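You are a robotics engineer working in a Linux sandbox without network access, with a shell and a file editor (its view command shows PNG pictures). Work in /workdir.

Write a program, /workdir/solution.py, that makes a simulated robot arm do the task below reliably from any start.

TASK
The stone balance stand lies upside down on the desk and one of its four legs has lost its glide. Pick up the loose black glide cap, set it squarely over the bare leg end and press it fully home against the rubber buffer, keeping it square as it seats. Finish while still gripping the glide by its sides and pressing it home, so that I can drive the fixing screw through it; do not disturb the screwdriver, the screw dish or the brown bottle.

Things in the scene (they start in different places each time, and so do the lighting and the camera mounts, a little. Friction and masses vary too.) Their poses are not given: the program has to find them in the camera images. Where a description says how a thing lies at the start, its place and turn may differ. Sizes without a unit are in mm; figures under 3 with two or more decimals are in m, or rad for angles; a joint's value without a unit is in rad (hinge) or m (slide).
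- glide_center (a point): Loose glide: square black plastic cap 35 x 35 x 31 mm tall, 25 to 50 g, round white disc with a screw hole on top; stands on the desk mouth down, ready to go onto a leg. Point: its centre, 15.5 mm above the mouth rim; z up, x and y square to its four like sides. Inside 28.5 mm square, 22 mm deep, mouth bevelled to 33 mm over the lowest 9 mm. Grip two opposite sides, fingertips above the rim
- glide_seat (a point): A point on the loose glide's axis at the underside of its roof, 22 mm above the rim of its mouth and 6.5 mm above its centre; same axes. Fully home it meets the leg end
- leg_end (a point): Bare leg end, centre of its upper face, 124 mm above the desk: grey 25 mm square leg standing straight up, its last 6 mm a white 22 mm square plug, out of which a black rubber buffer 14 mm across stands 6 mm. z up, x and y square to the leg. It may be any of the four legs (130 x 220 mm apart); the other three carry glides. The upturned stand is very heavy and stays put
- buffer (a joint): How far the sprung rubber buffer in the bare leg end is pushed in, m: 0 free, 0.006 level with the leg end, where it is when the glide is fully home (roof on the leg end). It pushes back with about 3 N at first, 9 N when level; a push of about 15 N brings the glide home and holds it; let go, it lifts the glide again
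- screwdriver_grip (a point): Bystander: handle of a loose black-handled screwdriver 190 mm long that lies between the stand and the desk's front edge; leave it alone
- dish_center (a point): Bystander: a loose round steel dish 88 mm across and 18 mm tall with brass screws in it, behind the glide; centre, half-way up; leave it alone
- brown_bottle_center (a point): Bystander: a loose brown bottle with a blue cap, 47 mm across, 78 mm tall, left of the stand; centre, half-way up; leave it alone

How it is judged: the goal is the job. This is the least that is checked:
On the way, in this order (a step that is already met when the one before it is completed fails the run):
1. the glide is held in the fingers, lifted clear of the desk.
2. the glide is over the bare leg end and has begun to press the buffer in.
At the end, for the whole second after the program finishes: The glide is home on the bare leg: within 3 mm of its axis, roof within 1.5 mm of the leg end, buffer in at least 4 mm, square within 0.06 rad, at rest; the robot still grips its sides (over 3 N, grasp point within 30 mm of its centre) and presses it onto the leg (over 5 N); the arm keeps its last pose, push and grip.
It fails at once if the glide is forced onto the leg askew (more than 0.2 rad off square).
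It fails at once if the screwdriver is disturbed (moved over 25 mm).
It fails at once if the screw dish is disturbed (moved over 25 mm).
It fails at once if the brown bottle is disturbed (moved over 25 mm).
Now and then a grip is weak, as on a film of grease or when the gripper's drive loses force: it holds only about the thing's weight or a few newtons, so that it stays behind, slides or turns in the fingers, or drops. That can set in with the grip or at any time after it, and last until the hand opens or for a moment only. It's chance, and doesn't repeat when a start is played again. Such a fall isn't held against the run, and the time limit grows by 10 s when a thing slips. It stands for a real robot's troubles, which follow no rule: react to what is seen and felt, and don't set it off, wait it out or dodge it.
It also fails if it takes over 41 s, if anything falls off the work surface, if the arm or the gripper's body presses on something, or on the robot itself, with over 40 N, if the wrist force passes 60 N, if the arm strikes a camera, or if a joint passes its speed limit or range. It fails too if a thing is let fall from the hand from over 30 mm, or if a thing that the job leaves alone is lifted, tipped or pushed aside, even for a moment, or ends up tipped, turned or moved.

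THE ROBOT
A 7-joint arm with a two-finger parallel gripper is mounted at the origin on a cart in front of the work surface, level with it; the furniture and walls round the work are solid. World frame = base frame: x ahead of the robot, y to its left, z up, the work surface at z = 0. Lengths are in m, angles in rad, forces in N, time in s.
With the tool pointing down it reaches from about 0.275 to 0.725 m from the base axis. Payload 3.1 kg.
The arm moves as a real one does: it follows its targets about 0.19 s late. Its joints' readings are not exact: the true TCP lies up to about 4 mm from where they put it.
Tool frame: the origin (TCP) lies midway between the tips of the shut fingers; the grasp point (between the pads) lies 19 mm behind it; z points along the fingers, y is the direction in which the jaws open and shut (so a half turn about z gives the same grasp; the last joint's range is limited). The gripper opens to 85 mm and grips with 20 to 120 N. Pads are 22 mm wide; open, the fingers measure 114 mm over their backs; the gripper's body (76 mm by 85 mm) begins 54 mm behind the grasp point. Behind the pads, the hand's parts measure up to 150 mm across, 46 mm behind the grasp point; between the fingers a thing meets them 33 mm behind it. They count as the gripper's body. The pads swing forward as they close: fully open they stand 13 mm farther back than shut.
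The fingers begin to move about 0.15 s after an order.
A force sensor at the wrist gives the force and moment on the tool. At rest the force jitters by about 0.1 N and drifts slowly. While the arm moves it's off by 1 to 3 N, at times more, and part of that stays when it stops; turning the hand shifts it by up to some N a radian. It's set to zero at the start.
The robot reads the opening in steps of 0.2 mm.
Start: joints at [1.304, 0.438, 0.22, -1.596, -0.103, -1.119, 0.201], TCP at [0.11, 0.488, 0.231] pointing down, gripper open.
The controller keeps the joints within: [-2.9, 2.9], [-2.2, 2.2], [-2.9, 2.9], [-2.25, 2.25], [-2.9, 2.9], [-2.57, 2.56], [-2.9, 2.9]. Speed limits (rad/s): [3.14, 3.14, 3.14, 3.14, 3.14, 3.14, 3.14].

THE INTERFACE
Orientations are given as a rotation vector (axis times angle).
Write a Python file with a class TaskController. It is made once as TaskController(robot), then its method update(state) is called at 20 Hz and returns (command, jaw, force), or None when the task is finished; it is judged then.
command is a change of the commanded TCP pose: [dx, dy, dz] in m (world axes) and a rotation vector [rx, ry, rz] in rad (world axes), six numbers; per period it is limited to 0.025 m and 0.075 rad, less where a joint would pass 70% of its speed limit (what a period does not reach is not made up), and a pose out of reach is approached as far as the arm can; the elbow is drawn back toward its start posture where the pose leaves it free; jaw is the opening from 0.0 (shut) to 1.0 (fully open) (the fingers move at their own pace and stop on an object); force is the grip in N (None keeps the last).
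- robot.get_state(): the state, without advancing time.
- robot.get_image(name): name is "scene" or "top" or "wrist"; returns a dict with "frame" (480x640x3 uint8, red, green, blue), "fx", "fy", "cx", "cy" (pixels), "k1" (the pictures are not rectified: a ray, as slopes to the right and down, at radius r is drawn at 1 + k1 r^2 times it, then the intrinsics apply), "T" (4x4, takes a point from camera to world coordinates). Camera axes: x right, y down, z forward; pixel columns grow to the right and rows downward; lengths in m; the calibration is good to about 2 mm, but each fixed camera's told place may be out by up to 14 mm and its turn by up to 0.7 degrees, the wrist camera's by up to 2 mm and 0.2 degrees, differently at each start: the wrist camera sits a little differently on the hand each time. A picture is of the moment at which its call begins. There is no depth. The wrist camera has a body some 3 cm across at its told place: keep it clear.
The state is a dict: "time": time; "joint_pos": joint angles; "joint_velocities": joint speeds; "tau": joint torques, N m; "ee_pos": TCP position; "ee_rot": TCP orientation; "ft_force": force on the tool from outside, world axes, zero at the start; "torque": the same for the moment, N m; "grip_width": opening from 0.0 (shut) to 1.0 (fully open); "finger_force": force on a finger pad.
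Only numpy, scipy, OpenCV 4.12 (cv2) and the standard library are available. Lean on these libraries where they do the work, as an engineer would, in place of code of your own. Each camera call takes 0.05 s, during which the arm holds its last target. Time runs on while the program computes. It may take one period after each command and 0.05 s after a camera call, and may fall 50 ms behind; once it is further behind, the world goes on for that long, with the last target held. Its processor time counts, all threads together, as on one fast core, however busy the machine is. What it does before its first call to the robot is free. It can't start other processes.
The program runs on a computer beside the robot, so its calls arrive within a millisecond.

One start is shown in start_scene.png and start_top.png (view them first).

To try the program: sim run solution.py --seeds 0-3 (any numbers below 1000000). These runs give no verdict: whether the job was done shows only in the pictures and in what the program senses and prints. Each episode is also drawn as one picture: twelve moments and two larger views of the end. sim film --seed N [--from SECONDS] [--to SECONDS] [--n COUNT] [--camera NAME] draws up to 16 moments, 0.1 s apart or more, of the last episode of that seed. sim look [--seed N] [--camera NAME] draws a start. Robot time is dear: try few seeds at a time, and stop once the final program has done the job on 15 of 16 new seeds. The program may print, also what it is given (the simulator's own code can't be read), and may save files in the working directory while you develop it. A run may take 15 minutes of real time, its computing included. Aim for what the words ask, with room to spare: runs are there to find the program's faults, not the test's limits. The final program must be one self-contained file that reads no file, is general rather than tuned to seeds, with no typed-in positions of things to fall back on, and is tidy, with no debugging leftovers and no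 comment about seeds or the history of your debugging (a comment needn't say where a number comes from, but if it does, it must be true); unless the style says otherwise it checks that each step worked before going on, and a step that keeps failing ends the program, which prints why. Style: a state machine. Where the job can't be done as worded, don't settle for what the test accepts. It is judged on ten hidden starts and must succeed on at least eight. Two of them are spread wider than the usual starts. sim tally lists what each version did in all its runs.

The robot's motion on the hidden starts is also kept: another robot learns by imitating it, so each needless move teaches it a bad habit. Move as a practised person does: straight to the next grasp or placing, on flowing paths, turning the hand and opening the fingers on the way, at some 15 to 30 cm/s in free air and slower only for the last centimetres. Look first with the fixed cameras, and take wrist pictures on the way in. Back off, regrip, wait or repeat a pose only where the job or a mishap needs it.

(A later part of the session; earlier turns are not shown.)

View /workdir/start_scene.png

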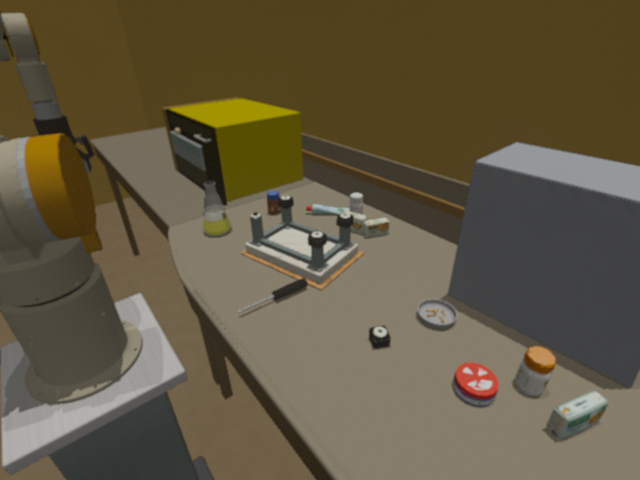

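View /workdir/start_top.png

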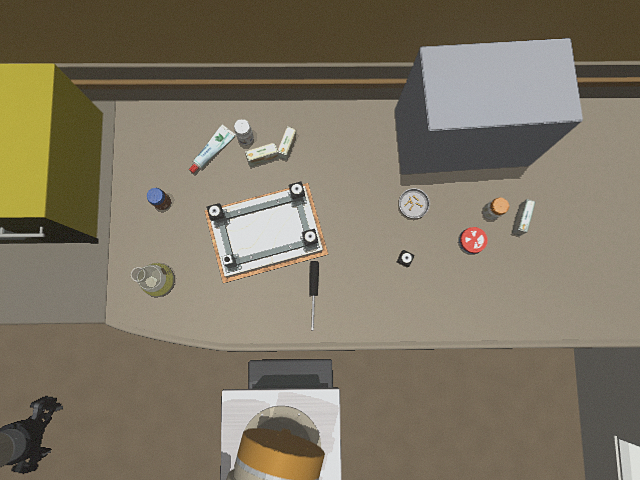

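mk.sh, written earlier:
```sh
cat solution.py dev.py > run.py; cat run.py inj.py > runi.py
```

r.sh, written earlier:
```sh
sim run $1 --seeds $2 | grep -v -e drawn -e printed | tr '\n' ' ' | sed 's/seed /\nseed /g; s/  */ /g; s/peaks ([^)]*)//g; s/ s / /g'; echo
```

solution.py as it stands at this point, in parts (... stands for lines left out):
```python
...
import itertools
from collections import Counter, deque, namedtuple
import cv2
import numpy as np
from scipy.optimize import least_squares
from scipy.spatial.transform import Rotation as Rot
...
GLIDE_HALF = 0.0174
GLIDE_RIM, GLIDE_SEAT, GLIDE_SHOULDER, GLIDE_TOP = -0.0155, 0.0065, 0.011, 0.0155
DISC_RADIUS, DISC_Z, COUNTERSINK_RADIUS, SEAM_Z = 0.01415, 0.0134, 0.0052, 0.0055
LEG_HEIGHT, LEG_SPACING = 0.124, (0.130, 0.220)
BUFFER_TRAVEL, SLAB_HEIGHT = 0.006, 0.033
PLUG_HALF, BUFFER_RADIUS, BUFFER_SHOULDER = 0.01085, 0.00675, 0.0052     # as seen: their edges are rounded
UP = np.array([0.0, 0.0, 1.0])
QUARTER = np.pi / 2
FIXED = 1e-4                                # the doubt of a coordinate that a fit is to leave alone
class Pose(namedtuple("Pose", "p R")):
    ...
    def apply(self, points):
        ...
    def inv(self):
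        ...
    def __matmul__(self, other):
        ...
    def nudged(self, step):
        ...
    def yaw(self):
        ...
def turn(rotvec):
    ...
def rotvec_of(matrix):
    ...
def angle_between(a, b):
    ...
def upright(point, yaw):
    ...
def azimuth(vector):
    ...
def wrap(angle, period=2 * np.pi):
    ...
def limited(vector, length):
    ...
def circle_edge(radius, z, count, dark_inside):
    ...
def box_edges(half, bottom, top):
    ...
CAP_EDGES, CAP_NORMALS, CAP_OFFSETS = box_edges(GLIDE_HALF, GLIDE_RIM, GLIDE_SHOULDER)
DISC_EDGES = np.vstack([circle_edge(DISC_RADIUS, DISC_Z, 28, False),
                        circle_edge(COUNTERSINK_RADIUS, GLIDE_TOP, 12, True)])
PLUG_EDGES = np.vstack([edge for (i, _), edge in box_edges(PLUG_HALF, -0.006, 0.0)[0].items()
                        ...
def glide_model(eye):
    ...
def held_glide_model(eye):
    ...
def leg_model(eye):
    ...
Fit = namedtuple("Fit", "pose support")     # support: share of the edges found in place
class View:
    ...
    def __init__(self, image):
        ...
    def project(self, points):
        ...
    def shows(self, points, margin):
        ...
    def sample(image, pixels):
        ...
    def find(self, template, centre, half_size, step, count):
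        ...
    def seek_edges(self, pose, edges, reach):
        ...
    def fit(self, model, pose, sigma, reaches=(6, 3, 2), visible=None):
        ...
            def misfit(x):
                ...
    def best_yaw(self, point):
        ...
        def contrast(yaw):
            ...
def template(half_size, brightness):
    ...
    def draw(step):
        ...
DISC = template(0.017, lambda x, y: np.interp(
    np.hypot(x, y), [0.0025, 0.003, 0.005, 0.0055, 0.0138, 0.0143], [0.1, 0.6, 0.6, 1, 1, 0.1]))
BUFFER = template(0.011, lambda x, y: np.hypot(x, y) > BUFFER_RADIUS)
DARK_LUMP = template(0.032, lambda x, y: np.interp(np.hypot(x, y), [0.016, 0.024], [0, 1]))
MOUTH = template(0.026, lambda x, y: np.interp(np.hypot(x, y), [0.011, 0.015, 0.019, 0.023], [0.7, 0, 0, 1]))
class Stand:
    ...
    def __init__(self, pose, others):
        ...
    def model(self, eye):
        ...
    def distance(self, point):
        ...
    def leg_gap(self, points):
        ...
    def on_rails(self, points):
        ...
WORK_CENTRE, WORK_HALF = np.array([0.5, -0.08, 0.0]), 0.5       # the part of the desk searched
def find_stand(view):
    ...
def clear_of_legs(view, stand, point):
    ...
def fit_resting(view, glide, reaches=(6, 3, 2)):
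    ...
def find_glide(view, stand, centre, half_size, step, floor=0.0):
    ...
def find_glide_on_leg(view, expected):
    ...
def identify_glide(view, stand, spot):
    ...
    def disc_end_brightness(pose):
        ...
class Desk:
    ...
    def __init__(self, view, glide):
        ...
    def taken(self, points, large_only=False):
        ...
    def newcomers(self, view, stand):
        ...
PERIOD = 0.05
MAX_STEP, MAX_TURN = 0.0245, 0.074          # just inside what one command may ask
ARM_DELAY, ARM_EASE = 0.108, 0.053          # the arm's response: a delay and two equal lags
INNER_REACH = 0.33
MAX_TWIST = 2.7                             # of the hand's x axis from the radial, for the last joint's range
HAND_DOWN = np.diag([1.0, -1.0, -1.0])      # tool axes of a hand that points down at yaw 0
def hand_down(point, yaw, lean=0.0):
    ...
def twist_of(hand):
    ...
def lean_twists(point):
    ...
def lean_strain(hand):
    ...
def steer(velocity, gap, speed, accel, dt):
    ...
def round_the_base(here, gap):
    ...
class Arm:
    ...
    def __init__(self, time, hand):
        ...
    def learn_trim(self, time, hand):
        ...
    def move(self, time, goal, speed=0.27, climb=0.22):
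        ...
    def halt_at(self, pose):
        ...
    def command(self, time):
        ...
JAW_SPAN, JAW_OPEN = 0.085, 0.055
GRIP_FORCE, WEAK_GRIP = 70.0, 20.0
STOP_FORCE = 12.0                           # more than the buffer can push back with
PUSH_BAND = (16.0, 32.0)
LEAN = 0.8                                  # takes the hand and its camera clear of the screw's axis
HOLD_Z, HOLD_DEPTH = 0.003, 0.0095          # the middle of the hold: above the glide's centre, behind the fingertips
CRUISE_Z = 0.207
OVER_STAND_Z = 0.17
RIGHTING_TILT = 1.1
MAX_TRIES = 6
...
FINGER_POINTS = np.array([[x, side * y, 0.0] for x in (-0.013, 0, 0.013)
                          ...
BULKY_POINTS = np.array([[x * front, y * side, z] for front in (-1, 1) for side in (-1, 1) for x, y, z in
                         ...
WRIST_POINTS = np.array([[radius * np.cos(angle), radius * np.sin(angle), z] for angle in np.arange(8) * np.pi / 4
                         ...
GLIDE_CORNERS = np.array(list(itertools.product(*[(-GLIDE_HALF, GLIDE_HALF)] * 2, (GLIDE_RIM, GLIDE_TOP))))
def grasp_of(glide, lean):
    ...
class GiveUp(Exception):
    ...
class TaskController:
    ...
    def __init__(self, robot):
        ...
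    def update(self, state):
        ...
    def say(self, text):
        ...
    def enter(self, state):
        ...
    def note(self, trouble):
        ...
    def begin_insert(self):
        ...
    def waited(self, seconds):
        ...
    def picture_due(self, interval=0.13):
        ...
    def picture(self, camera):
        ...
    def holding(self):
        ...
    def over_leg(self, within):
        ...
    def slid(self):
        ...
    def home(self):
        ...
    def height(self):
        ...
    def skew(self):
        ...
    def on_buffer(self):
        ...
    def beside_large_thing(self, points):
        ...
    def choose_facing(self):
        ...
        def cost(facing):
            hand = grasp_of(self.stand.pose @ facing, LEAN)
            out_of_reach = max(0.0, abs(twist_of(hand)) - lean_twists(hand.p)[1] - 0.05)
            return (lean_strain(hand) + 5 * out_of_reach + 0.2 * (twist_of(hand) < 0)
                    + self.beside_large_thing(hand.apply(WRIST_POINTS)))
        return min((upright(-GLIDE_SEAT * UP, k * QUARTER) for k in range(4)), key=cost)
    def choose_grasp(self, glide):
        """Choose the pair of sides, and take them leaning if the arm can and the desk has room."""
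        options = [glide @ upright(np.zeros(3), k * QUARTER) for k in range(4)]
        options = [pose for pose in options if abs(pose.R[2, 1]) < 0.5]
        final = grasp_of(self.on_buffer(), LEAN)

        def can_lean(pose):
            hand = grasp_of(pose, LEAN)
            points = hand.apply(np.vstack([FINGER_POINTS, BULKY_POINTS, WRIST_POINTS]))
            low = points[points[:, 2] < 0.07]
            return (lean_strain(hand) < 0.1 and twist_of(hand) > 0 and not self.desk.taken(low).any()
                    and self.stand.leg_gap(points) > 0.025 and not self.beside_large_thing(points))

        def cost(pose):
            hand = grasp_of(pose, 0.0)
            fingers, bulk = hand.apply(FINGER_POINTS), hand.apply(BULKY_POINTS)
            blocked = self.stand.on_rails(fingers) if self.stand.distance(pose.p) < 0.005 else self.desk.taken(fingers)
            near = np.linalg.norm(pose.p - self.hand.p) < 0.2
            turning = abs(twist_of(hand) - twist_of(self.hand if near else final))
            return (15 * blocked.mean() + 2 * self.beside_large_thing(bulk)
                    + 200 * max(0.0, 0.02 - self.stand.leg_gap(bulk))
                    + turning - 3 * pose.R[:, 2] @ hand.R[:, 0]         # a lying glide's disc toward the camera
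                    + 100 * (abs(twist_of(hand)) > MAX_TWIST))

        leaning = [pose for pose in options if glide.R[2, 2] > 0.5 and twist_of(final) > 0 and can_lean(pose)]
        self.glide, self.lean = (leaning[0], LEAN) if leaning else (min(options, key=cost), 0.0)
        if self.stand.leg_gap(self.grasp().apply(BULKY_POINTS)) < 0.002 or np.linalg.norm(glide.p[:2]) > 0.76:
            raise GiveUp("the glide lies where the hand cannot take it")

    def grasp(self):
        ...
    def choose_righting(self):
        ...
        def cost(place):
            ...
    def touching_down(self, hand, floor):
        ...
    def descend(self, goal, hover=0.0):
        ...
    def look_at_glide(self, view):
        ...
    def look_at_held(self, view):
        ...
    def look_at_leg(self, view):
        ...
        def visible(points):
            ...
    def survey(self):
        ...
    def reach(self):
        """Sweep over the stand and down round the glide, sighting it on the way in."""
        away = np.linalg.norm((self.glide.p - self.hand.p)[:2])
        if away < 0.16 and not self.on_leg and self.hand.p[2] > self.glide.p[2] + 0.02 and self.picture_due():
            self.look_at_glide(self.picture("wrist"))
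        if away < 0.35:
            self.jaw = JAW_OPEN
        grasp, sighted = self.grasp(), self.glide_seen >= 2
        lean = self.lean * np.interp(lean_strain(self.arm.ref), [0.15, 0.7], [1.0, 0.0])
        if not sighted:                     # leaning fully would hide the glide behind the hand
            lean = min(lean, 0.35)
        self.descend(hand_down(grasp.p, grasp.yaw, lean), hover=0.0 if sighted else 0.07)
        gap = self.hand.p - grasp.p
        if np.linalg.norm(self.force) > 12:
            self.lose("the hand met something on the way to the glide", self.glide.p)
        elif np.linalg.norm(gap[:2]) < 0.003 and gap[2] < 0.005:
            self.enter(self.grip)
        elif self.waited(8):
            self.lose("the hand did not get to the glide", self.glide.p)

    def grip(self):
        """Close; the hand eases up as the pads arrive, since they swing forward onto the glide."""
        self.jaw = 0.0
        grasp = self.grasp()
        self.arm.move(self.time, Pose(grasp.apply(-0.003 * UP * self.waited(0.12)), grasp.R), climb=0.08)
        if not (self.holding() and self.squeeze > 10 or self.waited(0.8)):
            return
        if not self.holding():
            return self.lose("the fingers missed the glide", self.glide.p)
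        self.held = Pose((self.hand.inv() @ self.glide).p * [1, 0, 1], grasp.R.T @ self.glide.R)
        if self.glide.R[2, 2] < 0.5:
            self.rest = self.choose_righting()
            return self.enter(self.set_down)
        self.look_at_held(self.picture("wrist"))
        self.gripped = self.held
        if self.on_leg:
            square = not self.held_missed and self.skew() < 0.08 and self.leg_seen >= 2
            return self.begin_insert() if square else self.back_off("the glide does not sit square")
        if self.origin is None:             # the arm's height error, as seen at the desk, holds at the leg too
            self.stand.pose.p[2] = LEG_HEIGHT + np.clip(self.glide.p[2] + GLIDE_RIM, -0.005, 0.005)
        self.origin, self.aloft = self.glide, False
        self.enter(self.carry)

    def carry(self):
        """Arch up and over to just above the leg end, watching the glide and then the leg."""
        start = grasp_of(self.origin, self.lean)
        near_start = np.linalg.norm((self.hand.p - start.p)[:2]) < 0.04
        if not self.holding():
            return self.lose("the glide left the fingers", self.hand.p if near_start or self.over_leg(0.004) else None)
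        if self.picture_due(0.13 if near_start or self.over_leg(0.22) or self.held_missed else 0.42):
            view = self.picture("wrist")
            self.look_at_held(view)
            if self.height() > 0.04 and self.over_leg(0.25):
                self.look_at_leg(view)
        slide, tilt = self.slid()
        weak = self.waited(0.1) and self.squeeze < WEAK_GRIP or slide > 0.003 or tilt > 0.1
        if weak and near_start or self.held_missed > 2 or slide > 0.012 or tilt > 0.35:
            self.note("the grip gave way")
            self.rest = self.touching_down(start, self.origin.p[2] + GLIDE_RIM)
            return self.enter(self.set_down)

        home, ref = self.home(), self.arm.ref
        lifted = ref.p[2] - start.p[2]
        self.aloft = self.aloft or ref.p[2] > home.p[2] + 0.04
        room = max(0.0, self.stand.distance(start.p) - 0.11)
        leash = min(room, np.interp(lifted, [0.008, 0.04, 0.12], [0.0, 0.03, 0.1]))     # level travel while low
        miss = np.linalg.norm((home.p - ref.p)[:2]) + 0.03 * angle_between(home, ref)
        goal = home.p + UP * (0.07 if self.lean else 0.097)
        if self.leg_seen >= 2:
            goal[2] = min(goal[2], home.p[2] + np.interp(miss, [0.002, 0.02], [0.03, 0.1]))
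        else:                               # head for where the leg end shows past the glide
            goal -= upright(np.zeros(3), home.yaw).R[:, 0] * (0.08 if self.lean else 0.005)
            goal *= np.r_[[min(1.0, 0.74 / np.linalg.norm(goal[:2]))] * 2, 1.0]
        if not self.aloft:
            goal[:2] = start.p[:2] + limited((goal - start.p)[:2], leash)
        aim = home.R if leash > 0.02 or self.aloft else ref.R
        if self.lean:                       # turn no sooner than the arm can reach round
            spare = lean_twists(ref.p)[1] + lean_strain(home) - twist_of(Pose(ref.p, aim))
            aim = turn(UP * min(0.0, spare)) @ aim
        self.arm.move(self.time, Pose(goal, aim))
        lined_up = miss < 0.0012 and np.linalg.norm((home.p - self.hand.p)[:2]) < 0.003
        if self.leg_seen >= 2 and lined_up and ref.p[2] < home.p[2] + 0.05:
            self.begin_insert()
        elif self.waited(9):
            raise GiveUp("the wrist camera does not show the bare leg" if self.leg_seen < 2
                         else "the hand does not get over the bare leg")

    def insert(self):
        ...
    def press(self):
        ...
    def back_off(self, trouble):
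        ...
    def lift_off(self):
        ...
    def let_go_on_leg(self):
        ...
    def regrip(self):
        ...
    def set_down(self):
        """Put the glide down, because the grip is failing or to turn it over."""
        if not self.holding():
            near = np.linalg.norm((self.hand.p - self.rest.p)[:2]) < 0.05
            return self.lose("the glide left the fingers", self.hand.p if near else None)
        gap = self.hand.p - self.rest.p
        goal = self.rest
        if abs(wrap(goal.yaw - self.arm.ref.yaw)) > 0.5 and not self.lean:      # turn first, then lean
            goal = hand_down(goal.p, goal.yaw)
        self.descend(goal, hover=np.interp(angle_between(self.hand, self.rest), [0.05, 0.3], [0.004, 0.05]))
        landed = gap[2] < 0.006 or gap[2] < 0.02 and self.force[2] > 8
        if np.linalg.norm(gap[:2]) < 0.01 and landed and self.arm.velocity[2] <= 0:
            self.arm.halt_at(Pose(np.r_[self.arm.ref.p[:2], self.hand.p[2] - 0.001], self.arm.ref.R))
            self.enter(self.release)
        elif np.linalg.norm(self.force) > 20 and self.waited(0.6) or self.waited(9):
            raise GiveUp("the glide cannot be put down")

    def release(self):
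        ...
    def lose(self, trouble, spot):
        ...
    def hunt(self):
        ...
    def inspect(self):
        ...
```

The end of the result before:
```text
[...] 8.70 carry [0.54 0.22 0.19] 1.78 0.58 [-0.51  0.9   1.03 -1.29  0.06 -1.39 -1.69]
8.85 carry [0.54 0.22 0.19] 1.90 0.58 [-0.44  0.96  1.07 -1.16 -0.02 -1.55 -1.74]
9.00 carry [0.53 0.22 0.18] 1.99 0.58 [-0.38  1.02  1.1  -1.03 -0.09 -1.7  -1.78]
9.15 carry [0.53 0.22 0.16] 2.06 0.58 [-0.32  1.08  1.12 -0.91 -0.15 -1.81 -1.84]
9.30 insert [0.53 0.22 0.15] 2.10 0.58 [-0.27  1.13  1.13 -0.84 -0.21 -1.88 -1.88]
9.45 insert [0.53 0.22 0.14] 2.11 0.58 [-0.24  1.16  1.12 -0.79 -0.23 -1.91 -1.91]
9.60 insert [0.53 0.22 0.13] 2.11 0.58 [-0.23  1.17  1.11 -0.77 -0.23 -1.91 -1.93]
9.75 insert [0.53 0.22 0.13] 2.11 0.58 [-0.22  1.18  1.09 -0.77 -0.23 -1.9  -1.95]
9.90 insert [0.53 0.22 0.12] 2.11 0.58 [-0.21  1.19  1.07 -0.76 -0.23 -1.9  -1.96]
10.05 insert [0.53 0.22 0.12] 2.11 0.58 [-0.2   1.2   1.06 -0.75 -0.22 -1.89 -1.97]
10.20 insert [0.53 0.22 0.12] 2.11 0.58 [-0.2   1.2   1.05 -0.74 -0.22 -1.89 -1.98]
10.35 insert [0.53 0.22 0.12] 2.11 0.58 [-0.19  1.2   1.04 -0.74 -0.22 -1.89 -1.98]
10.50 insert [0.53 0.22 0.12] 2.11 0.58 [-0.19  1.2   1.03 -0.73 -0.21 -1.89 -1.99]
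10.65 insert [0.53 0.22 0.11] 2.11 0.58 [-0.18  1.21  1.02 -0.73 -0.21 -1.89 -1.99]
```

```bash
cd /workdir && python3 - <<'E'
s=open('solution.py').read()
a=s.index('        aim = home.R if leash');b=s.index('        lined_up = miss')
s=s[:a]+'''        early = twist_of(home) + azimuth(home.p) - azimuth(ref.p) - lean_twists(ref.p)[1] - lean_strain(home)
        aim = turn(-UP * max(0.0, early)) @ home.R if self.lean else home.R     # turn no sooner than the arm can reach
        self.arm.move(self.time, Pose(goal, aim if leash > 0.02 or self.aloft else ref.R))
'''+s[b:]
open('solution.py','w').write(s)
E
OMP_NUM_THREADS=1 OPENBLAS_NUM_THREADS=1 timeout 900 python3 k7.py 1200; sh mk.sh; sh r.sh run.py 109,119,125,129,136,137
```

```text
[ 0.76 -0.35] [ 0.77 -0.76] 0.3377083860518569 [ 0.93 -0.35]
lean 0.845 neg 0.024166666666666666
12 cam 0.411 box 0.200 lim 0.000 err 0.029 dq 3.197 legs 0.077 t 10.900 lean 0.0 g[ 0.44 -0.4 ] tw0.73 leg[0.37 0.04] tw0.95 st0.17 regrip 
347 cam 0.370 box 0.015 lim 0.344 err 0.000 dq 1.627 legs 0.044 t 8.650 lean 0.8 g[ 0.61 -0.2 ] tw1.22 leg[ 0.58 -0.07] tw2.07 st0.00 insert 
418 cam 0.462 box 0.114 lim 0.021 err 0.000 dq 2.773 legs 0.061 t 10.050 lean 0.0 g[ 0.61 -0.18] tw0.63 leg[0.39 0.05] tw1.00 st0.12 regrip 
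438 cam 0.560 box 0.097 lim 0.382 err 0.000 dq 1.099 legs 0.010 t 10.850 lean 0.0 g[ 0.64 -0.19] tw0.87 leg[0.51 0.11] tw1.73 st0.00 regrip ('reach', array([ 0.63, -0.19,  0.07]), array([ 0.13, -0.29, -0.05]))
522 cam 0.370 box 0.020 lim 0.162 err 0.000 dq 2.197 legs 0.074 t 10.350 lean 0.0 g[ 0.64 -0.33] tw0.45 leg[ 0.46 -0.1 ] tw0.99 st0.00 regrip 
574 cam 0.313 box 0.281 lim 0.139 err 0.000 dq 2.601 legs 0.045 t 8.400 lean 0.8 g[ 0.47 -0.18] tw0.88 leg[0.42 0.02] tw0.98 st0.07 insert 
653 cam 0.393 box 0.155 lim 0.030 err 0.000 dq 2.685 legs 0.030 t 10.400 lean 0.0 g[ 0.54 -0.21] tw-0.28 leg[ 0.39 -0.04] tw1.03 st0.09 regrip 
696 cam 0.324 box 0.230 lim 0.192 err 0.000 dq 1.554 legs 0.009 t 9.400 lean 0.0 g[ 0.35 -0.24] tw2.67 leg[ 0.45 -0.19] tw1.72 st0.00 regrip ('reach', array([ 0.35, -0.23,  0.07]), array([-0.1 , -0.03, -0.05]))
827 cam 0.409 box 0.158 lim 0.000 err 0.055 dq 1.710 legs 0.068 t 9.700 lean 0.0 g[ 0.49 -0.3 ] tw0.73 leg[ 0.58 -0.12] tw0.52 st0.16 regrip 
869 cam 0.278 box 0.079 lim 0.144 err 0.000 dq 2.524 legs 0.045 t 8.700 lean 0.8 g[ 0.35 -0.18] tw1.22 leg[0.58 0.03] tw1.82 st0.00 insert 
978 cam 0.351 box 0.052 lim 0.187 err 0.001 dq 3.388 legs 0.046 t 9.050 lean 0.8 g[ 0.36 -0.25] tw2.53 leg[0.64 0.01] tw1.90 st0.07 insert 
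1173 cam 0.411 box 0.068 lim 0.275 err 0.000 dq 1.059 legs 0.028 t 13.150 lean 0.0 g[ 0.4  -0.18] tw-2.57 leg[ 0.61 -0.13] tw1.70 st0.00 regrip 

seed 109: ran (12.61 s, 0.06 of it while the program computed) : {'wrist_N': 26.3, 'joint_speed': 0.64} 0.05 reach 5.21 grip 5.61 carry 9.16 insert 10.56 press 11.31 home: push 25.6 N, grip 74 N, 0.013 rad off square, +0.1 mm from the height seen maxF {'reach': 4, 'grip': 1, 'carry': 15, 'insert': 9, 'press': 26, 'done': 26} held [-3.0063 1.7391 -3.1775] q [-1.1 0.1 -0.3 -2.1 -0.1 -1.7 -1.9] [ 1.3 1.4 0.9 -0.6 0.5 -0.8 0.3] log 318666 
seed 119: ran (12.12 s, 0.07 of it while the program computed) : {'wrist_N': 25.72, 'joint_speed': 0.53} 0.05 reach 5.82 grip 6.22 carry 9.22 insert 10.32 press 10.82 home: push 23.8 N, grip 73 N, 0.023 rad off square, +1.9 mm from the height seen maxF {'reach': 4, 'grip': 1, 'carry': 9, 'insert': 9, 'press': 26, 'done': 24} held [-1.8643 0.4312 -6.0418] q [-1.5 0.2 -0.3 -2. -0.1 -1.5 -2. ] [ 1.3 1.1 0.8 -1.2 0.5 -0.8 0.5] log 320045 
seed 125: ran (13.1 s, 0.2 of it while the program computed) : {'wrist_N': 31.15, 'joint_speed': 0.63} 0.05 reach 5.17 grip 5.58 carry 8.88 insert 10.28 press 11.73 home: push 28.5 N, grip 74 N, 0.014 rad off square, +0.0 mm from the height seen maxF {'reach': 4, 'grip': 1, 'carry': 6, 'insert': 9, 'press': 32, 'done': 31} held [-3.6957 0.5802 -4.8226] q [-1.4 0.2 -0.3 -2.1 -0.1 -1.4 -2.4] [ 1.3 1. 0.6 -1.4 0.9 -0.7 0.4] log 340884 
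seed 129: ran (14.85 s) : {'wrist_N': 21.42, 'joint_speed': 0.28} 0.05 reach 5.25 grip 5.65 carry 8.85 insert 9.65 regrip 11.50 grip 11.90 insert 13.10 press 13.55 home: push 19.8 N, grip 72 N, 0.016 rad off square, -0.8 mm from the height seen maxF {'reach': 3, 'grip': 1, 'carry': 17, 'insert': 11, 'regrip': 5, 'press': 20, 'done': 20} held [-2.5952 -0.8351 -4.7296] q [-0.7 0.2 -0.2 -2. -0.4 -1.5 -1.8] [ 1.3 1.2 0.8 -0.8 0.1 -0.9 0.5] log 329136 
seed 136: ran (14.25 s) : {'wrist_N': 17.78, 'joint_speed': 0.28} 0.05 reach 4.90 grip 5.30 carry 8.35 insert 9.15 regrip 11.00 grip 11.40 insert 12.50 press 12.95 home: push 16.8 N, grip 72 N, 0.015 rad off square, -0.6 mm from the height seen maxF {'reach': 3, 'grip': 1, 'carry': 19, 'insert': 12, 'regrip': 4, 'press': 17, 'done': 17} held [-2.9497 -1.7242 -5.4068] q [-0.6 0.2 -0.2 -2. -0.4 -1.5 -2. ] [ 1.3 1.1 0.9 -0.8 0.1 -0.9 0.2] log 334802 
seed 137: ran (15.1 s) : {'wrist_N': 20.82, 'joint_speed': 0.43} 0.05 reach 4.75 grip 5.15 carry 5.40 the grip gave way 5.40 set_down 5.70 the glide left the fingers 5.70 inspect 6.80 reach 8.45 grip 8.85 carry 11.25 insert 12.60 press 13.80 home: push 17.3 N, grip 72 N, 0.019 rad off square, -0.1 mm from the height seen maxF {'reach': 4, 'grip': 1, 'carry': 13, 'set_down': 2, 'inspect': 2, 'insert': 9, 'press': 19, 'done': 18} held [-3.8983 0.569 -7.124 ] q [-1.2 0.3 -0.2 -1.9 -0.1 -1.4 -2.1] [ 1.3 1. 0.8 -1.3 0.6 -0.6 0.4] log 307279 6 run
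```

```bash
cd /workdir && python3 - <<'E'
s=open('solution.py').read()
a='''            return (lean_strain(hand) + 5 * out_of_reach + 0.2 * (twist_of(hand) < 0)
                    + self.beside_large_thing(hand.apply(WRIST_POINTS)))
'''
assert a in s
s=s.replace(a,a.replace('0.2 *','0.07 *'))
open('solution.py','w').write(s)
E
python3 - <<'E'
import pickle,numpy as np
from solution import *
np.set_printoptions(precision=2,suppress=True,linewidth=200)
for n in ('318666','340884','320045'):
    log,_=pickle.load(open(f'/workdir/d/r{n}.pkl','rb')); V=np.array([l[0]['joint_velocities'] for l in log]); i=abs(V).max(1).argmax(); print(n)
    for l in log[max(0,i-8):i+8:2]:
        h=Pose(l[0]['ee_pos'],turn(l[0]['ee_rot'])); print('%.2f'%l[0]['time'],l[1],h.p,'tw%.2f lean%.2f'%(twist_of(h),np.arccos(-h.R[2,2])),l[0]['joint_pos'],l[0]['joint_velocities'])
E
OMP_NUM_THREADS=1 OPENBLAS_NUM_THREADS=1 timeout 900 python3 k7.py 1000 | cut -c1-150
```

```text
318666
1.66 reach [0.26 0.21 0.22] tw0.41 lean0.00 [ 0.92  0.2  -0.1  -2.01  0.03 -0.93 -0.28] [-0.58 -0.06 -0.23 -0.1   0.08  0.1  -0.87]
1.76 reach [0.28 0.19 0.22] tw0.49 lean0.02 [ 0.86  0.19 -0.13 -2.02  0.04 -0.91 -0.37] [-0.67 -0.13 -0.27 -0.16  0.21  0.26 -1.08]
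1.86 reach [0.29 0.16 0.22] tw0.57 lean0.06 [ 0.79  0.17 -0.16 -2.04  0.07 -0.88 -0.5 ] [-0.83 -0.2  -0.31 -0.22  0.46  0.4  -1.45]
1.96 reach [0.3  0.14 0.22] tw0.65 lean0.12 [ 0.69  0.15 -0.19 -2.06  0.13 -0.84 -0.66] [-1.05 -0.18 -0.32 -0.17  0.74  0.35 -1.83]
2.06 reach [0.31 0.11 0.22] tw0.73 lean0.18 [ 0.58  0.14 -0.22 -2.07  0.22 -0.82 -0.86] [-1.22 -0.02 -0.26  0.01  0.88  0.14 -2.01]
2.16 reach [0.32 0.09 0.22] tw0.80 lean0.23 [ 0.45  0.15 -0.24 -2.07  0.3  -0.81 -1.06] [-1.3   0.08 -0.18  0.13  0.84  0.01 -1.95]
2.26 reach [0.33 0.06 0.22] tw0.88 lean0.28 [ 0.32  0.17 -0.25 -2.04  0.38 -0.82 -1.24] [-1.28  0.26 -0.06  0.31  0.68 -0.27 -1.7 ]
2.36 reach [0.35 0.04 0.22] tw0.96 lean0.31 [ 0.2   0.2  -0.25 -2.01  0.44 -0.85 -1.39] [-1.19  0.35  0.01  0.39  0.46 -0.33 -1.36]
340884
2.12 reach [0.31 0.11 0.22] tw0.44 lean0.01 [ 0.69  0.21 -0.21 -2.    0.06 -0.93 -0.34] [-0.71 -0.01 -0.17  0.    0.12  0.15 -0.97]
2.23 reach [0.32 0.09 0.22] tw0.52 lean0.03 [ 0.61  0.21 -0.22 -2.01  0.08 -0.9  -0.44] [-0.81 -0.1  -0.2  -0.18  0.29  0.33 -1.22]
2.33 reach [0.33 0.06 0.22] tw0.61 lean0.08 [ 0.52  0.19 -0.25 -2.03  0.12 -0.86 -0.58] [-1.01 -0.21 -0.22 -0.23  0.56  0.4  -1.6 ]
2.42 reach [0.33 0.04 0.22] tw0.68 lean0.14 [ 0.41  0.17 -0.27 -2.04  0.19 -0.83 -0.76] [-1.23 -0.14 -0.19 -0.1   0.79  0.26 -1.9 ]
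2.52 reach [0.33 0.01 0.22] tw0.76 lean0.20 [ 0.28  0.17 -0.28 -2.05  0.27 -0.81 -0.96] [-1.37  0.02 -0.09  0.01  0.85  0.04 -1.96]
2.62 reach [ 0.34 -0.02  0.22] tw0.84 lean0.26 [ 0.14  0.18 -0.29 -2.04  0.35 -0.82 -1.15] [-1.38  0.16 -0.01  0.25  0.75 -0.11 -1.8 ]
2.73 reach [ 0.35 -0.05  0.22] tw0.91 lean0.29 [ 0.01  0.2  -0.29 -2.01  0.42 -0.84 -1.31] [-1.31  0.29  0.02  0.36  0.55 -0.3  -1.49]
2.83 reach [ 0.35 -0.07  0.22] tw0.98 lean0.31 [-0.11  0.23 -0.28 -1.97  0.46 -0.87 -1.44] [-1.17  0.35  0.16  0.42  0.35 -0.34 -1.17]
320045
2.37 reach [0.33 0.03 0.22] tw0.40 lean0.00 [ 0.49  0.25 -0.25 -1.97  0.08 -0.93 -0.32] [-0.8   0.07 -0.05  0.08  0.07  0.03 -0.91]
2.47 reach [0.34 0.01 0.22] tw0.48 lean0.02 [ 0.4   0.25 -0.26 -1.96  0.09 -0.92 -0.41] [-0.87 -0.01 -0.05  0.    0.18  0.22 -1.05]
2.57 reach [ 0.35 -0.02  0.22] tw0.56 lean0.06 [ 0.31  0.25 -0.26 -1.96  0.12 -0.89 -0.53] [-1.02 -0.03 -0.02 -0.02  0.39  0.36 -1.32]
2.67 reach [ 0.35 -0.04  0.22] tw0.63 lean0.11 [ 0.2   0.24 -0.27 -1.97  0.17 -0.85 -0.68] [-1.21 -0.1   0.   -0.07  0.63  0.34 -1.59]
2.77 reach [ 0.36 -0.07  0.22] tw0.70 lean0.17 [ 0.07  0.23 -0.26 -1.97  0.24 -0.83 -0.84] [-1.34 -0.02  0.08  0.02  0.73  0.19 -1.67]
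2.87 reach [ 0.36 -0.1   0.22] tw0.76 lean0.23 [-0.07  0.24 -0.25 -1.97  0.31 -0.82 -1.  ] [-1.33  0.04  0.17  0.19  0.69  0.   -1.56]
2.97 reach [ 0.37 -0.12  0.22] tw0.82 lean0.27 [-0.2   0.25 -0.23 -1.94  0.37 -0.82 -1.15] [-1.24  0.23  0.24  0.36  0.53 -0.12 -1.3 ]
3.07 reach [ 0.38 -0.15  0.22] tw0.88 lean0.30 [-0.31  0.28 -0.2  -1.9   0.42 -0.84 -1.26] [-1.09  0.32  0.26  0.44  0.35 -0.25 -1.  ]
[ 0.76 -0.35] [ 0.77 -0.76] 0.3377083860518569 [ 0.93 -0.35]
lean 0.799 neg 0.078
12 cam 0.413 box 0.195 lim 0.000 err 0.000 dq 1.133 legs 0.076 t 11.100 lean 0.0 g[ 0.44 -0.4 ] tw-2.42 leg[0.36 0.03] tw-2.16 st0.06 regrip 
347 cam 0.370 box 0.015 lim 0.344 err 0.000 dq 1.627 legs 0.044 t 8.650 lean 0.8 g[ 0.61 -0.2 ] tw1.22 leg[ 0.58 -0.07] tw2.07 st0.00 insert 
438 cam 0.560 box 0.097 lim 0.382 err 0.000 dq 1.099 legs 0.010 t 10.850 lean 0.0 g[ 0.64 -0.19] tw0.87 leg[0.51 0.11] tw1.73 st0.00 regrip ('reach', 
522 cam 0.370 box 0.020 lim 0.162 err 0.000 dq 2.197 legs 0.074 t 10.350 lean 0.0 g[ 0.64 -0.33] tw0.45 leg[ 0.46 -0.1 ] tw0.99 st0.00 regrip 
574 cam 0.313 box 0.281 lim 0.139 err 0.000 dq 2.601 legs 0.045 t 8.400 lean 0.8 g[ 0.47 -0.18] tw0.88 leg[0.42 0.02] tw0.98 st0.07 insert 
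696 cam 0.324 box 0.230 lim 0.192 err 0.000 dq 1.554 legs 0.009 t 9.400 lean 0.0 g[ 0.35 -0.24] tw2.67 leg[ 0.45 -0.19] tw1.72 st0.00 regrip ('reach',
869 cam 0.278 box 0.079 lim 0.144 err 0.000 dq 2.524 legs 0.045 t 8.700 lean 0.8 g[ 0.35 -0.18] tw1.22 leg[0.58 0.03] tw1.82 st0.00 insert
```

```bash
cd /workdir && python3 - <<'E'
s=open('solution.py').read()
a="            lean = min(lean, 0.35)\n"
assert a in s
s=s.replace(a,"            lean = min(lean, np.interp(away, [0.12, 0.33], [0.35, 0.0]))\n")
open('solution.py','w').write(s)
E
sh mk.sh; cat run.py > runn.py; cat >> runn.py <<'E'

_N=TaskController
class TaskController(_N):
    def choose_facing(s):
        def cost(f):
            h=grasp_of(s.stand.pose@f,LEAN); return lean_strain(h)+5*(twist_of(h)>0)
        return min((upright(-GLIDE_SEAT*UP,k*QUARTER) for k in range(4)),key=cost)
E
sh r.sh runn.py 1,10; sh r.sh runi.py 3,6,8
```

```text

seed 1: ran (15.4 s) : {'wrist_N': 39.74, 'joint_speed': 0.45} 0.05 reach 4.80 grip 5.20 carry 8.15 insert 8.90 regrip 11.25 grip 11.65 insert 12.85 press 14.10 home: push 21.4 N, grip 73 N, 0.010 rad off square, -0.3 mm from the height seen maxF {'reach': 4, 'grip': 2, 'carry': 4, 'insert': 12, 'regrip': 2, 'press': 42, 'done': 24} held [ 0.5968 -1.3354 -5.6622] q [-0.6 0.3 -0.5 -2. -0.8 -1.1 0.2] [ 1.3 1.1 0.2 -1.1 0.2 -0.6 2.4] log 335262 
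seed 10: ran (13.9 s) : {'wrist_N': 21.68, 'joint_speed': 0.41} 0.05 reach 4.40 grip 4.80 carry 8.10 insert 8.85 regrip 10.70 grip 11.10 insert 12.10 press 12.60 home: push 20.4 N, grip 73 N, 0.009 rad off square, -0.5 mm from the height seen maxF {'reach': 4, 'grip': 2, 'carry': 5, 'insert': 11, 'regrip': 6, 'press': 22, 'done': 21} held [-2.3407 -1.1796 -5.4151] q [-0.5 0.3 -0.4 -2. -0.6 -1.1 0.2] [ 1.3 0.9 0.2 -1.6 0.3 -0.6 2.6] log 329244 2 run 

seed 3: stopped at 41.00 s: out of time (41.0 s, 0.34 of it while the program computed) : {'wrist_N': 14.46, 'joint_speed': 0.4} 0.05 reach 4.60 grip 5.00 carry INJECT [ 0.544 -0.2015 0.1925] 6.75 the glide left the fingers 6.75 hunt 7.70 inspect 9.15 reach 10.71 grip 11.06 set_down 14.36 release 14.71 inspect 16.21 reach 17.43 grip 17.77 set_down 20.27 release 20.62 inspect 22.12 reach 23.18 grip 23.52 set_down 26.02 release 26.38 inspect 27.88 reach 29.33 grip 29.68 set_down 32.13 release 32.48 inspect 33.98 reach 35.08 grip 35.43 set_down 37.88 release 38.23 inspect 39.73 reach 40.84 grip 
seed 6: ran (23.26 s, 0.06 of it while the program computed) : {'wrist_N': 24.51, 'joint_speed': 0.5} 0.05 reach 4.65 grip 5.05 carry INJECT [ 0.5955 -0.1811 0.1739] 6.70 the glide left the fingers 6.70 hunt 7.70 inspect 8.85 reach 10.56 grip 10.91 set_down 13.56 release 13.91 inspect 15.41 reach 16.96 grip 17.36 carry 19.36 insert 20.86 press 21.96 home: push 18.2 N, grip 76 N, 0.012 rad off square, +0.4 mm from the height seen maxF {'reach': 4, 'grip': 1, 'carry': 16, 'hunt': 4, 'inspect': 3, 'set_down': 26, 'release': 1, 'insert': 9, 'press': 20, 'done': 20} held [-5.3853 0.5388 -7.005 ] q [-1.4 0.3 -0.1 -1.9 -0.3 -1.5 -2.3] [ 1.3 1.1 0.9 -1.1 0.6 -0.6 0.2] log 320268 
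seed 8: ran (14.07 s, 0.27 of it while the program computed) : {'wrist_N': 2.46, 'joint_speed': 0.61} 0.05 reach 4.75 grip 5.15 carry INJECT [0.5668 0.01 0.1825] 7.85 the glide left the fingers 7.85 hunt 10.60 inspect 12.55 stopped: the glide lies where the hand cannot take it maxF {'reach': 4, 'grip': 1, 'carry': 4, 'hunt': 3, 'inspect': 2} held [-2.6306 -0.6838 -5.4984] q [-1.4 0.2 -0.3 -2. -0.1 -1.4 -2.1] [ 1.3 0.9 0.9 -1.3 0.8 -0.4 0.6] log 314720 3 run
```

```bash
cd /workdir && sim film --seed 3 --from 8.5 --to 24 --n 16 --camera wrist; sim film --seed 8 --from 11 --to 12.6 --n 4 --camera wrist; ls -t pics | head -3
```

```text
picture: /workdir/pics/part_2_3.png
picture: /workdir/pics/part_3_8.png
part_3_8.png
part_2_3.png
film_171_8.png
```

View /workdir/pics/part_2_3.png

View /workdir/pics/part_3_8.png

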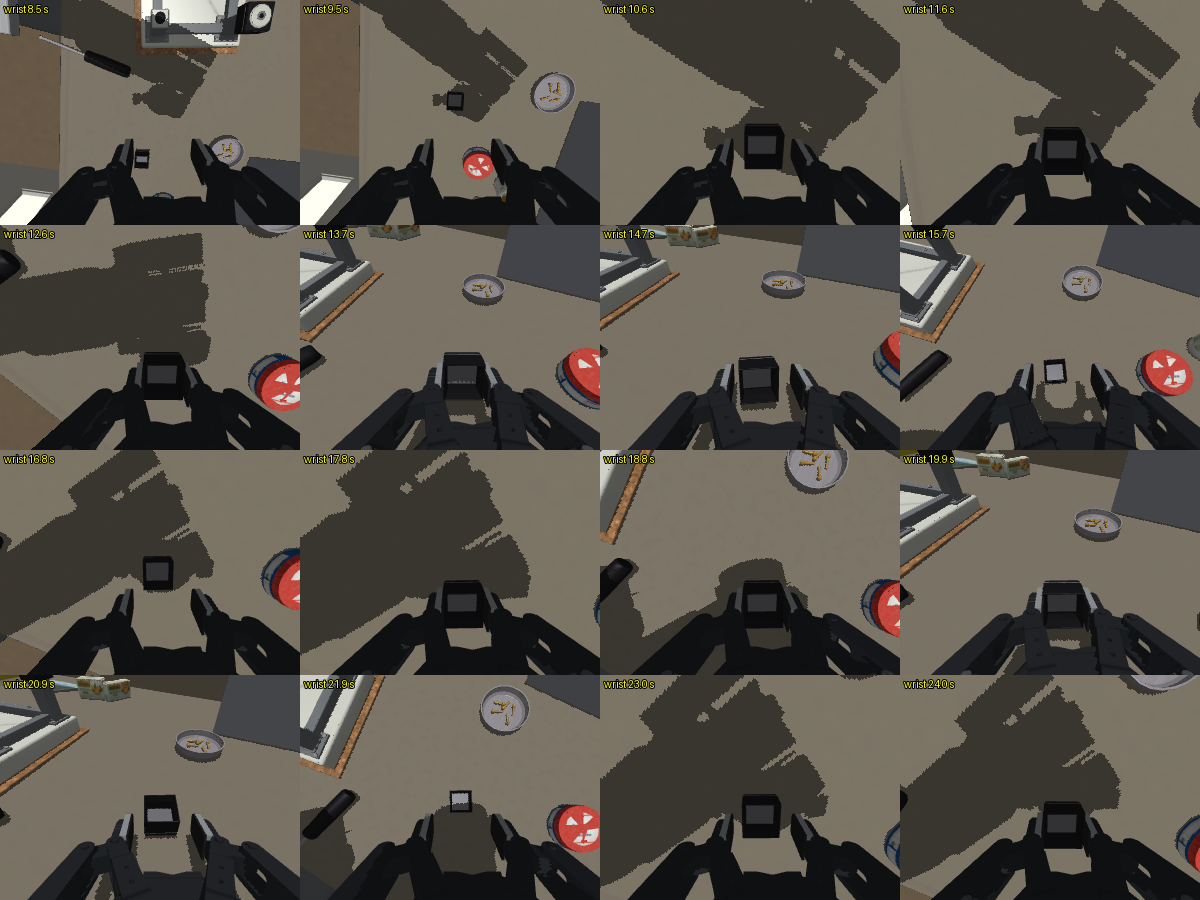

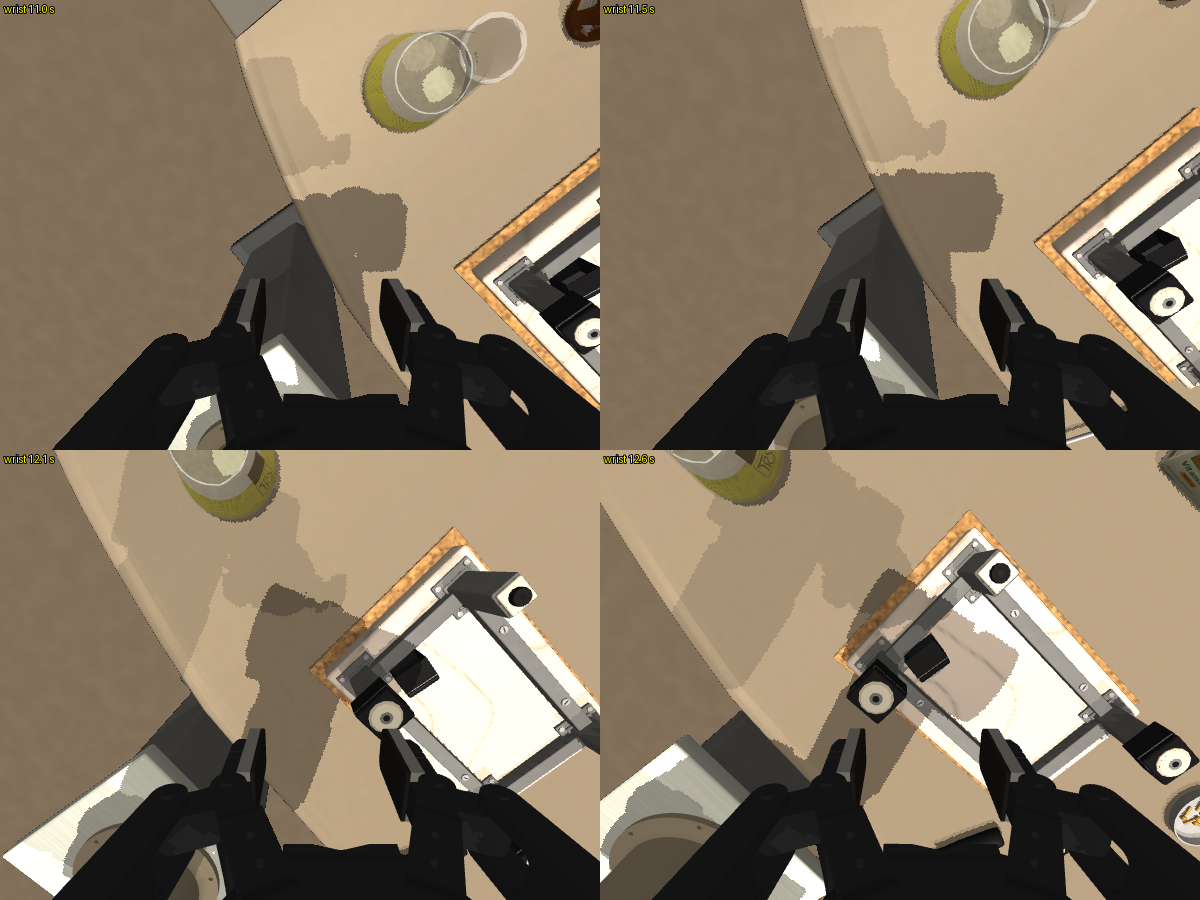

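```bash
cd /workdir && python3 - <<'E'
s=open('solution.py').read()
def rep(a,b):
    global s
    assert s.count(a)==1,(s.count(a),a)
    s=s.replace(a,b)
rep('''        if self.stand.leg_gap(self.grasp().apply(BULKY_POINTS)) < 0.002''','''        if glide.R[2, 2] < -0.5 and self.stand.distance(glide.p) > 0.15 and 0.42 < np.linalg.norm(glide.p[:2]) < 0.66:
            self.lean = -0.3                # mouth up, it rolls back unless tipped further than the hand can lean
        if self.stand.leg_gap(self.grasp().apply(BULKY_POINTS)) < 0.002''')
rep("lean = self.lean * np.interp(lean_strain(self.arm.ref), [0.15, 0.7], [1.0, 0.0])","lean = min(self.lean, np.interp(lean_strain(self.arm.ref), [0.15, 0.7], [LEAN, 0.0]))")
rep("> 0.5 and not self.lean:      # turn first","> 0.5 and self.lean < LEAN:   # turn first")
rep('''            self.rest = self.choose_righting()
''','''            self.note("the glide has to be turned over")
            self.rest = self.choose_righting()
''')
open('solution.py','w').write(s)
E
sh mk.sh; sh r.sh runi.py 3,2,4
```

```text

seed 3: ran (36.0 s, 0.2 of it while the program computed) : {'wrist_N': 20.87, 'joint_speed': 0.39} 0.05 reach 4.60 grip 5.00 carry INJECT [ 0.544 -0.2015 0.1925] 6.75 the glide left the fingers 6.75 hunt 7.70 inspect 9.15 reach 10.71 grip 11.06 the glide has to be turned over 11.06 set_down 14.36 release 14.71 inspect 16.21 reach 17.36 grip 17.71 the glide has to be turned over 17.71 set_down 20.46 release 20.81 inspect 22.31 reach 23.29 grip 23.64 the glide has to be turned over 23.64 set_down 26.09 release 26.44 inspect 27.94 reach 29.54 grip 29.94 carry 32.34 insert 33.54 press 34.64 home: push 17.3 N, grip 73 N, 0.025 rad off square, +1.3 mm from the height seen maxF {'reach': 4, 'grip': 1, 'carry': 17, 'hunt': 4, 'inspect': 3, 'set_down': 19, 'release': 2, 'insert': 9, 'press': 21, 'done': 17} held [-6.6564 0.0612 -5.9186] q [-1.7 0.2 -0.1 -2. -0.5 -1.5 -2.2] [ 1.3 1.2 0.9 -1.1 0.6 -0.7 0.2] log 342867 
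seed 2: ran (42.02 s, 0.27 of it while the program computed) : {'wrist_N': 28.52, 'joint_speed': 0.48} 0.05 reach 4.75 grip 5.15 carry INJECT [ 0.544 -0.1894 0.2022] 7.15 the glide left the fingers 7.15 hunt 8.10 inspect 9.35 reach 13.32 grip 13.68 the glide has to be turned over 13.68 set_down 18.43 release 18.78 inspect 20.28 reach 21.66 grip 22.01 the glide has to be turned over 22.01 set_down 25.01 release 25.36 inspect 26.91 reach 28.32 grip 28.67 the glide has to be turned over 28.67 set_down 31.12 release 31.47 inspect 32.97 reach 34.57 grip 34.97 carry 37.87 insert 39.22 press 40.72 home: push 27.1 N, grip 73 N, 0.025 rad off square, -0.1 mm from the height seen maxF {'reach': 4, 'grip': 1, 'carry': 18, 'hunt': 3, 'inspect': 3, 'set_down': 20, 'release': 1, 'insert': 8, 'press': 28, 'done': 28} held [-6.5357 0.2021 -6.4992] q [-1.7 0.2 -0.4 -2. -0.6 -1.3 -2.2] [ 1.3 1.2 1. -1.2 0.6 -0.5 1.4] log 328547 
seed 4: ran (32.81 s, 0.06 of it while the program computed) : {'wrist_N': 19.13, 'joint_speed': 0.46} 0.05 reach 4.65 grip 5.05 carry INJECT [ 0.6121 -0.1842 0.1828] 7.05 the glide left the fingers 7.05 hunt 9.80 inspect 12.35 reach 13.91 grip 14.26 the glide has to be turned over 14.26 set_down 17.41 release 17.76 inspect 19.26 reach 20.56 grip 20.91 the glide has to be turned over 20.91 set_down 23.31 release 23.66 inspect 25.16 reach 26.76 grip 27.16 carry 29.21 insert 30.46 press 31.51 home: push 17.2 N, grip 72 N, 0.026 rad off square, +1.1 mm from the height seen maxF {'reach': 4, 'grip': 1, 'carry': 10, 'hunt': 3, 'inspect': 4, 'set_down': 23, 'release': 1, 'insert': 12, 'press': 19, 'done': 18} held [-6.3421 -0.0834 -5.9694] q [-1.4 0.2 -0.2 -2. -0.7 -1.7 -2.1] [ 1.3 1.2 1. -0.8 0.6 -0.7 0.5] log 339093 3 run
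```

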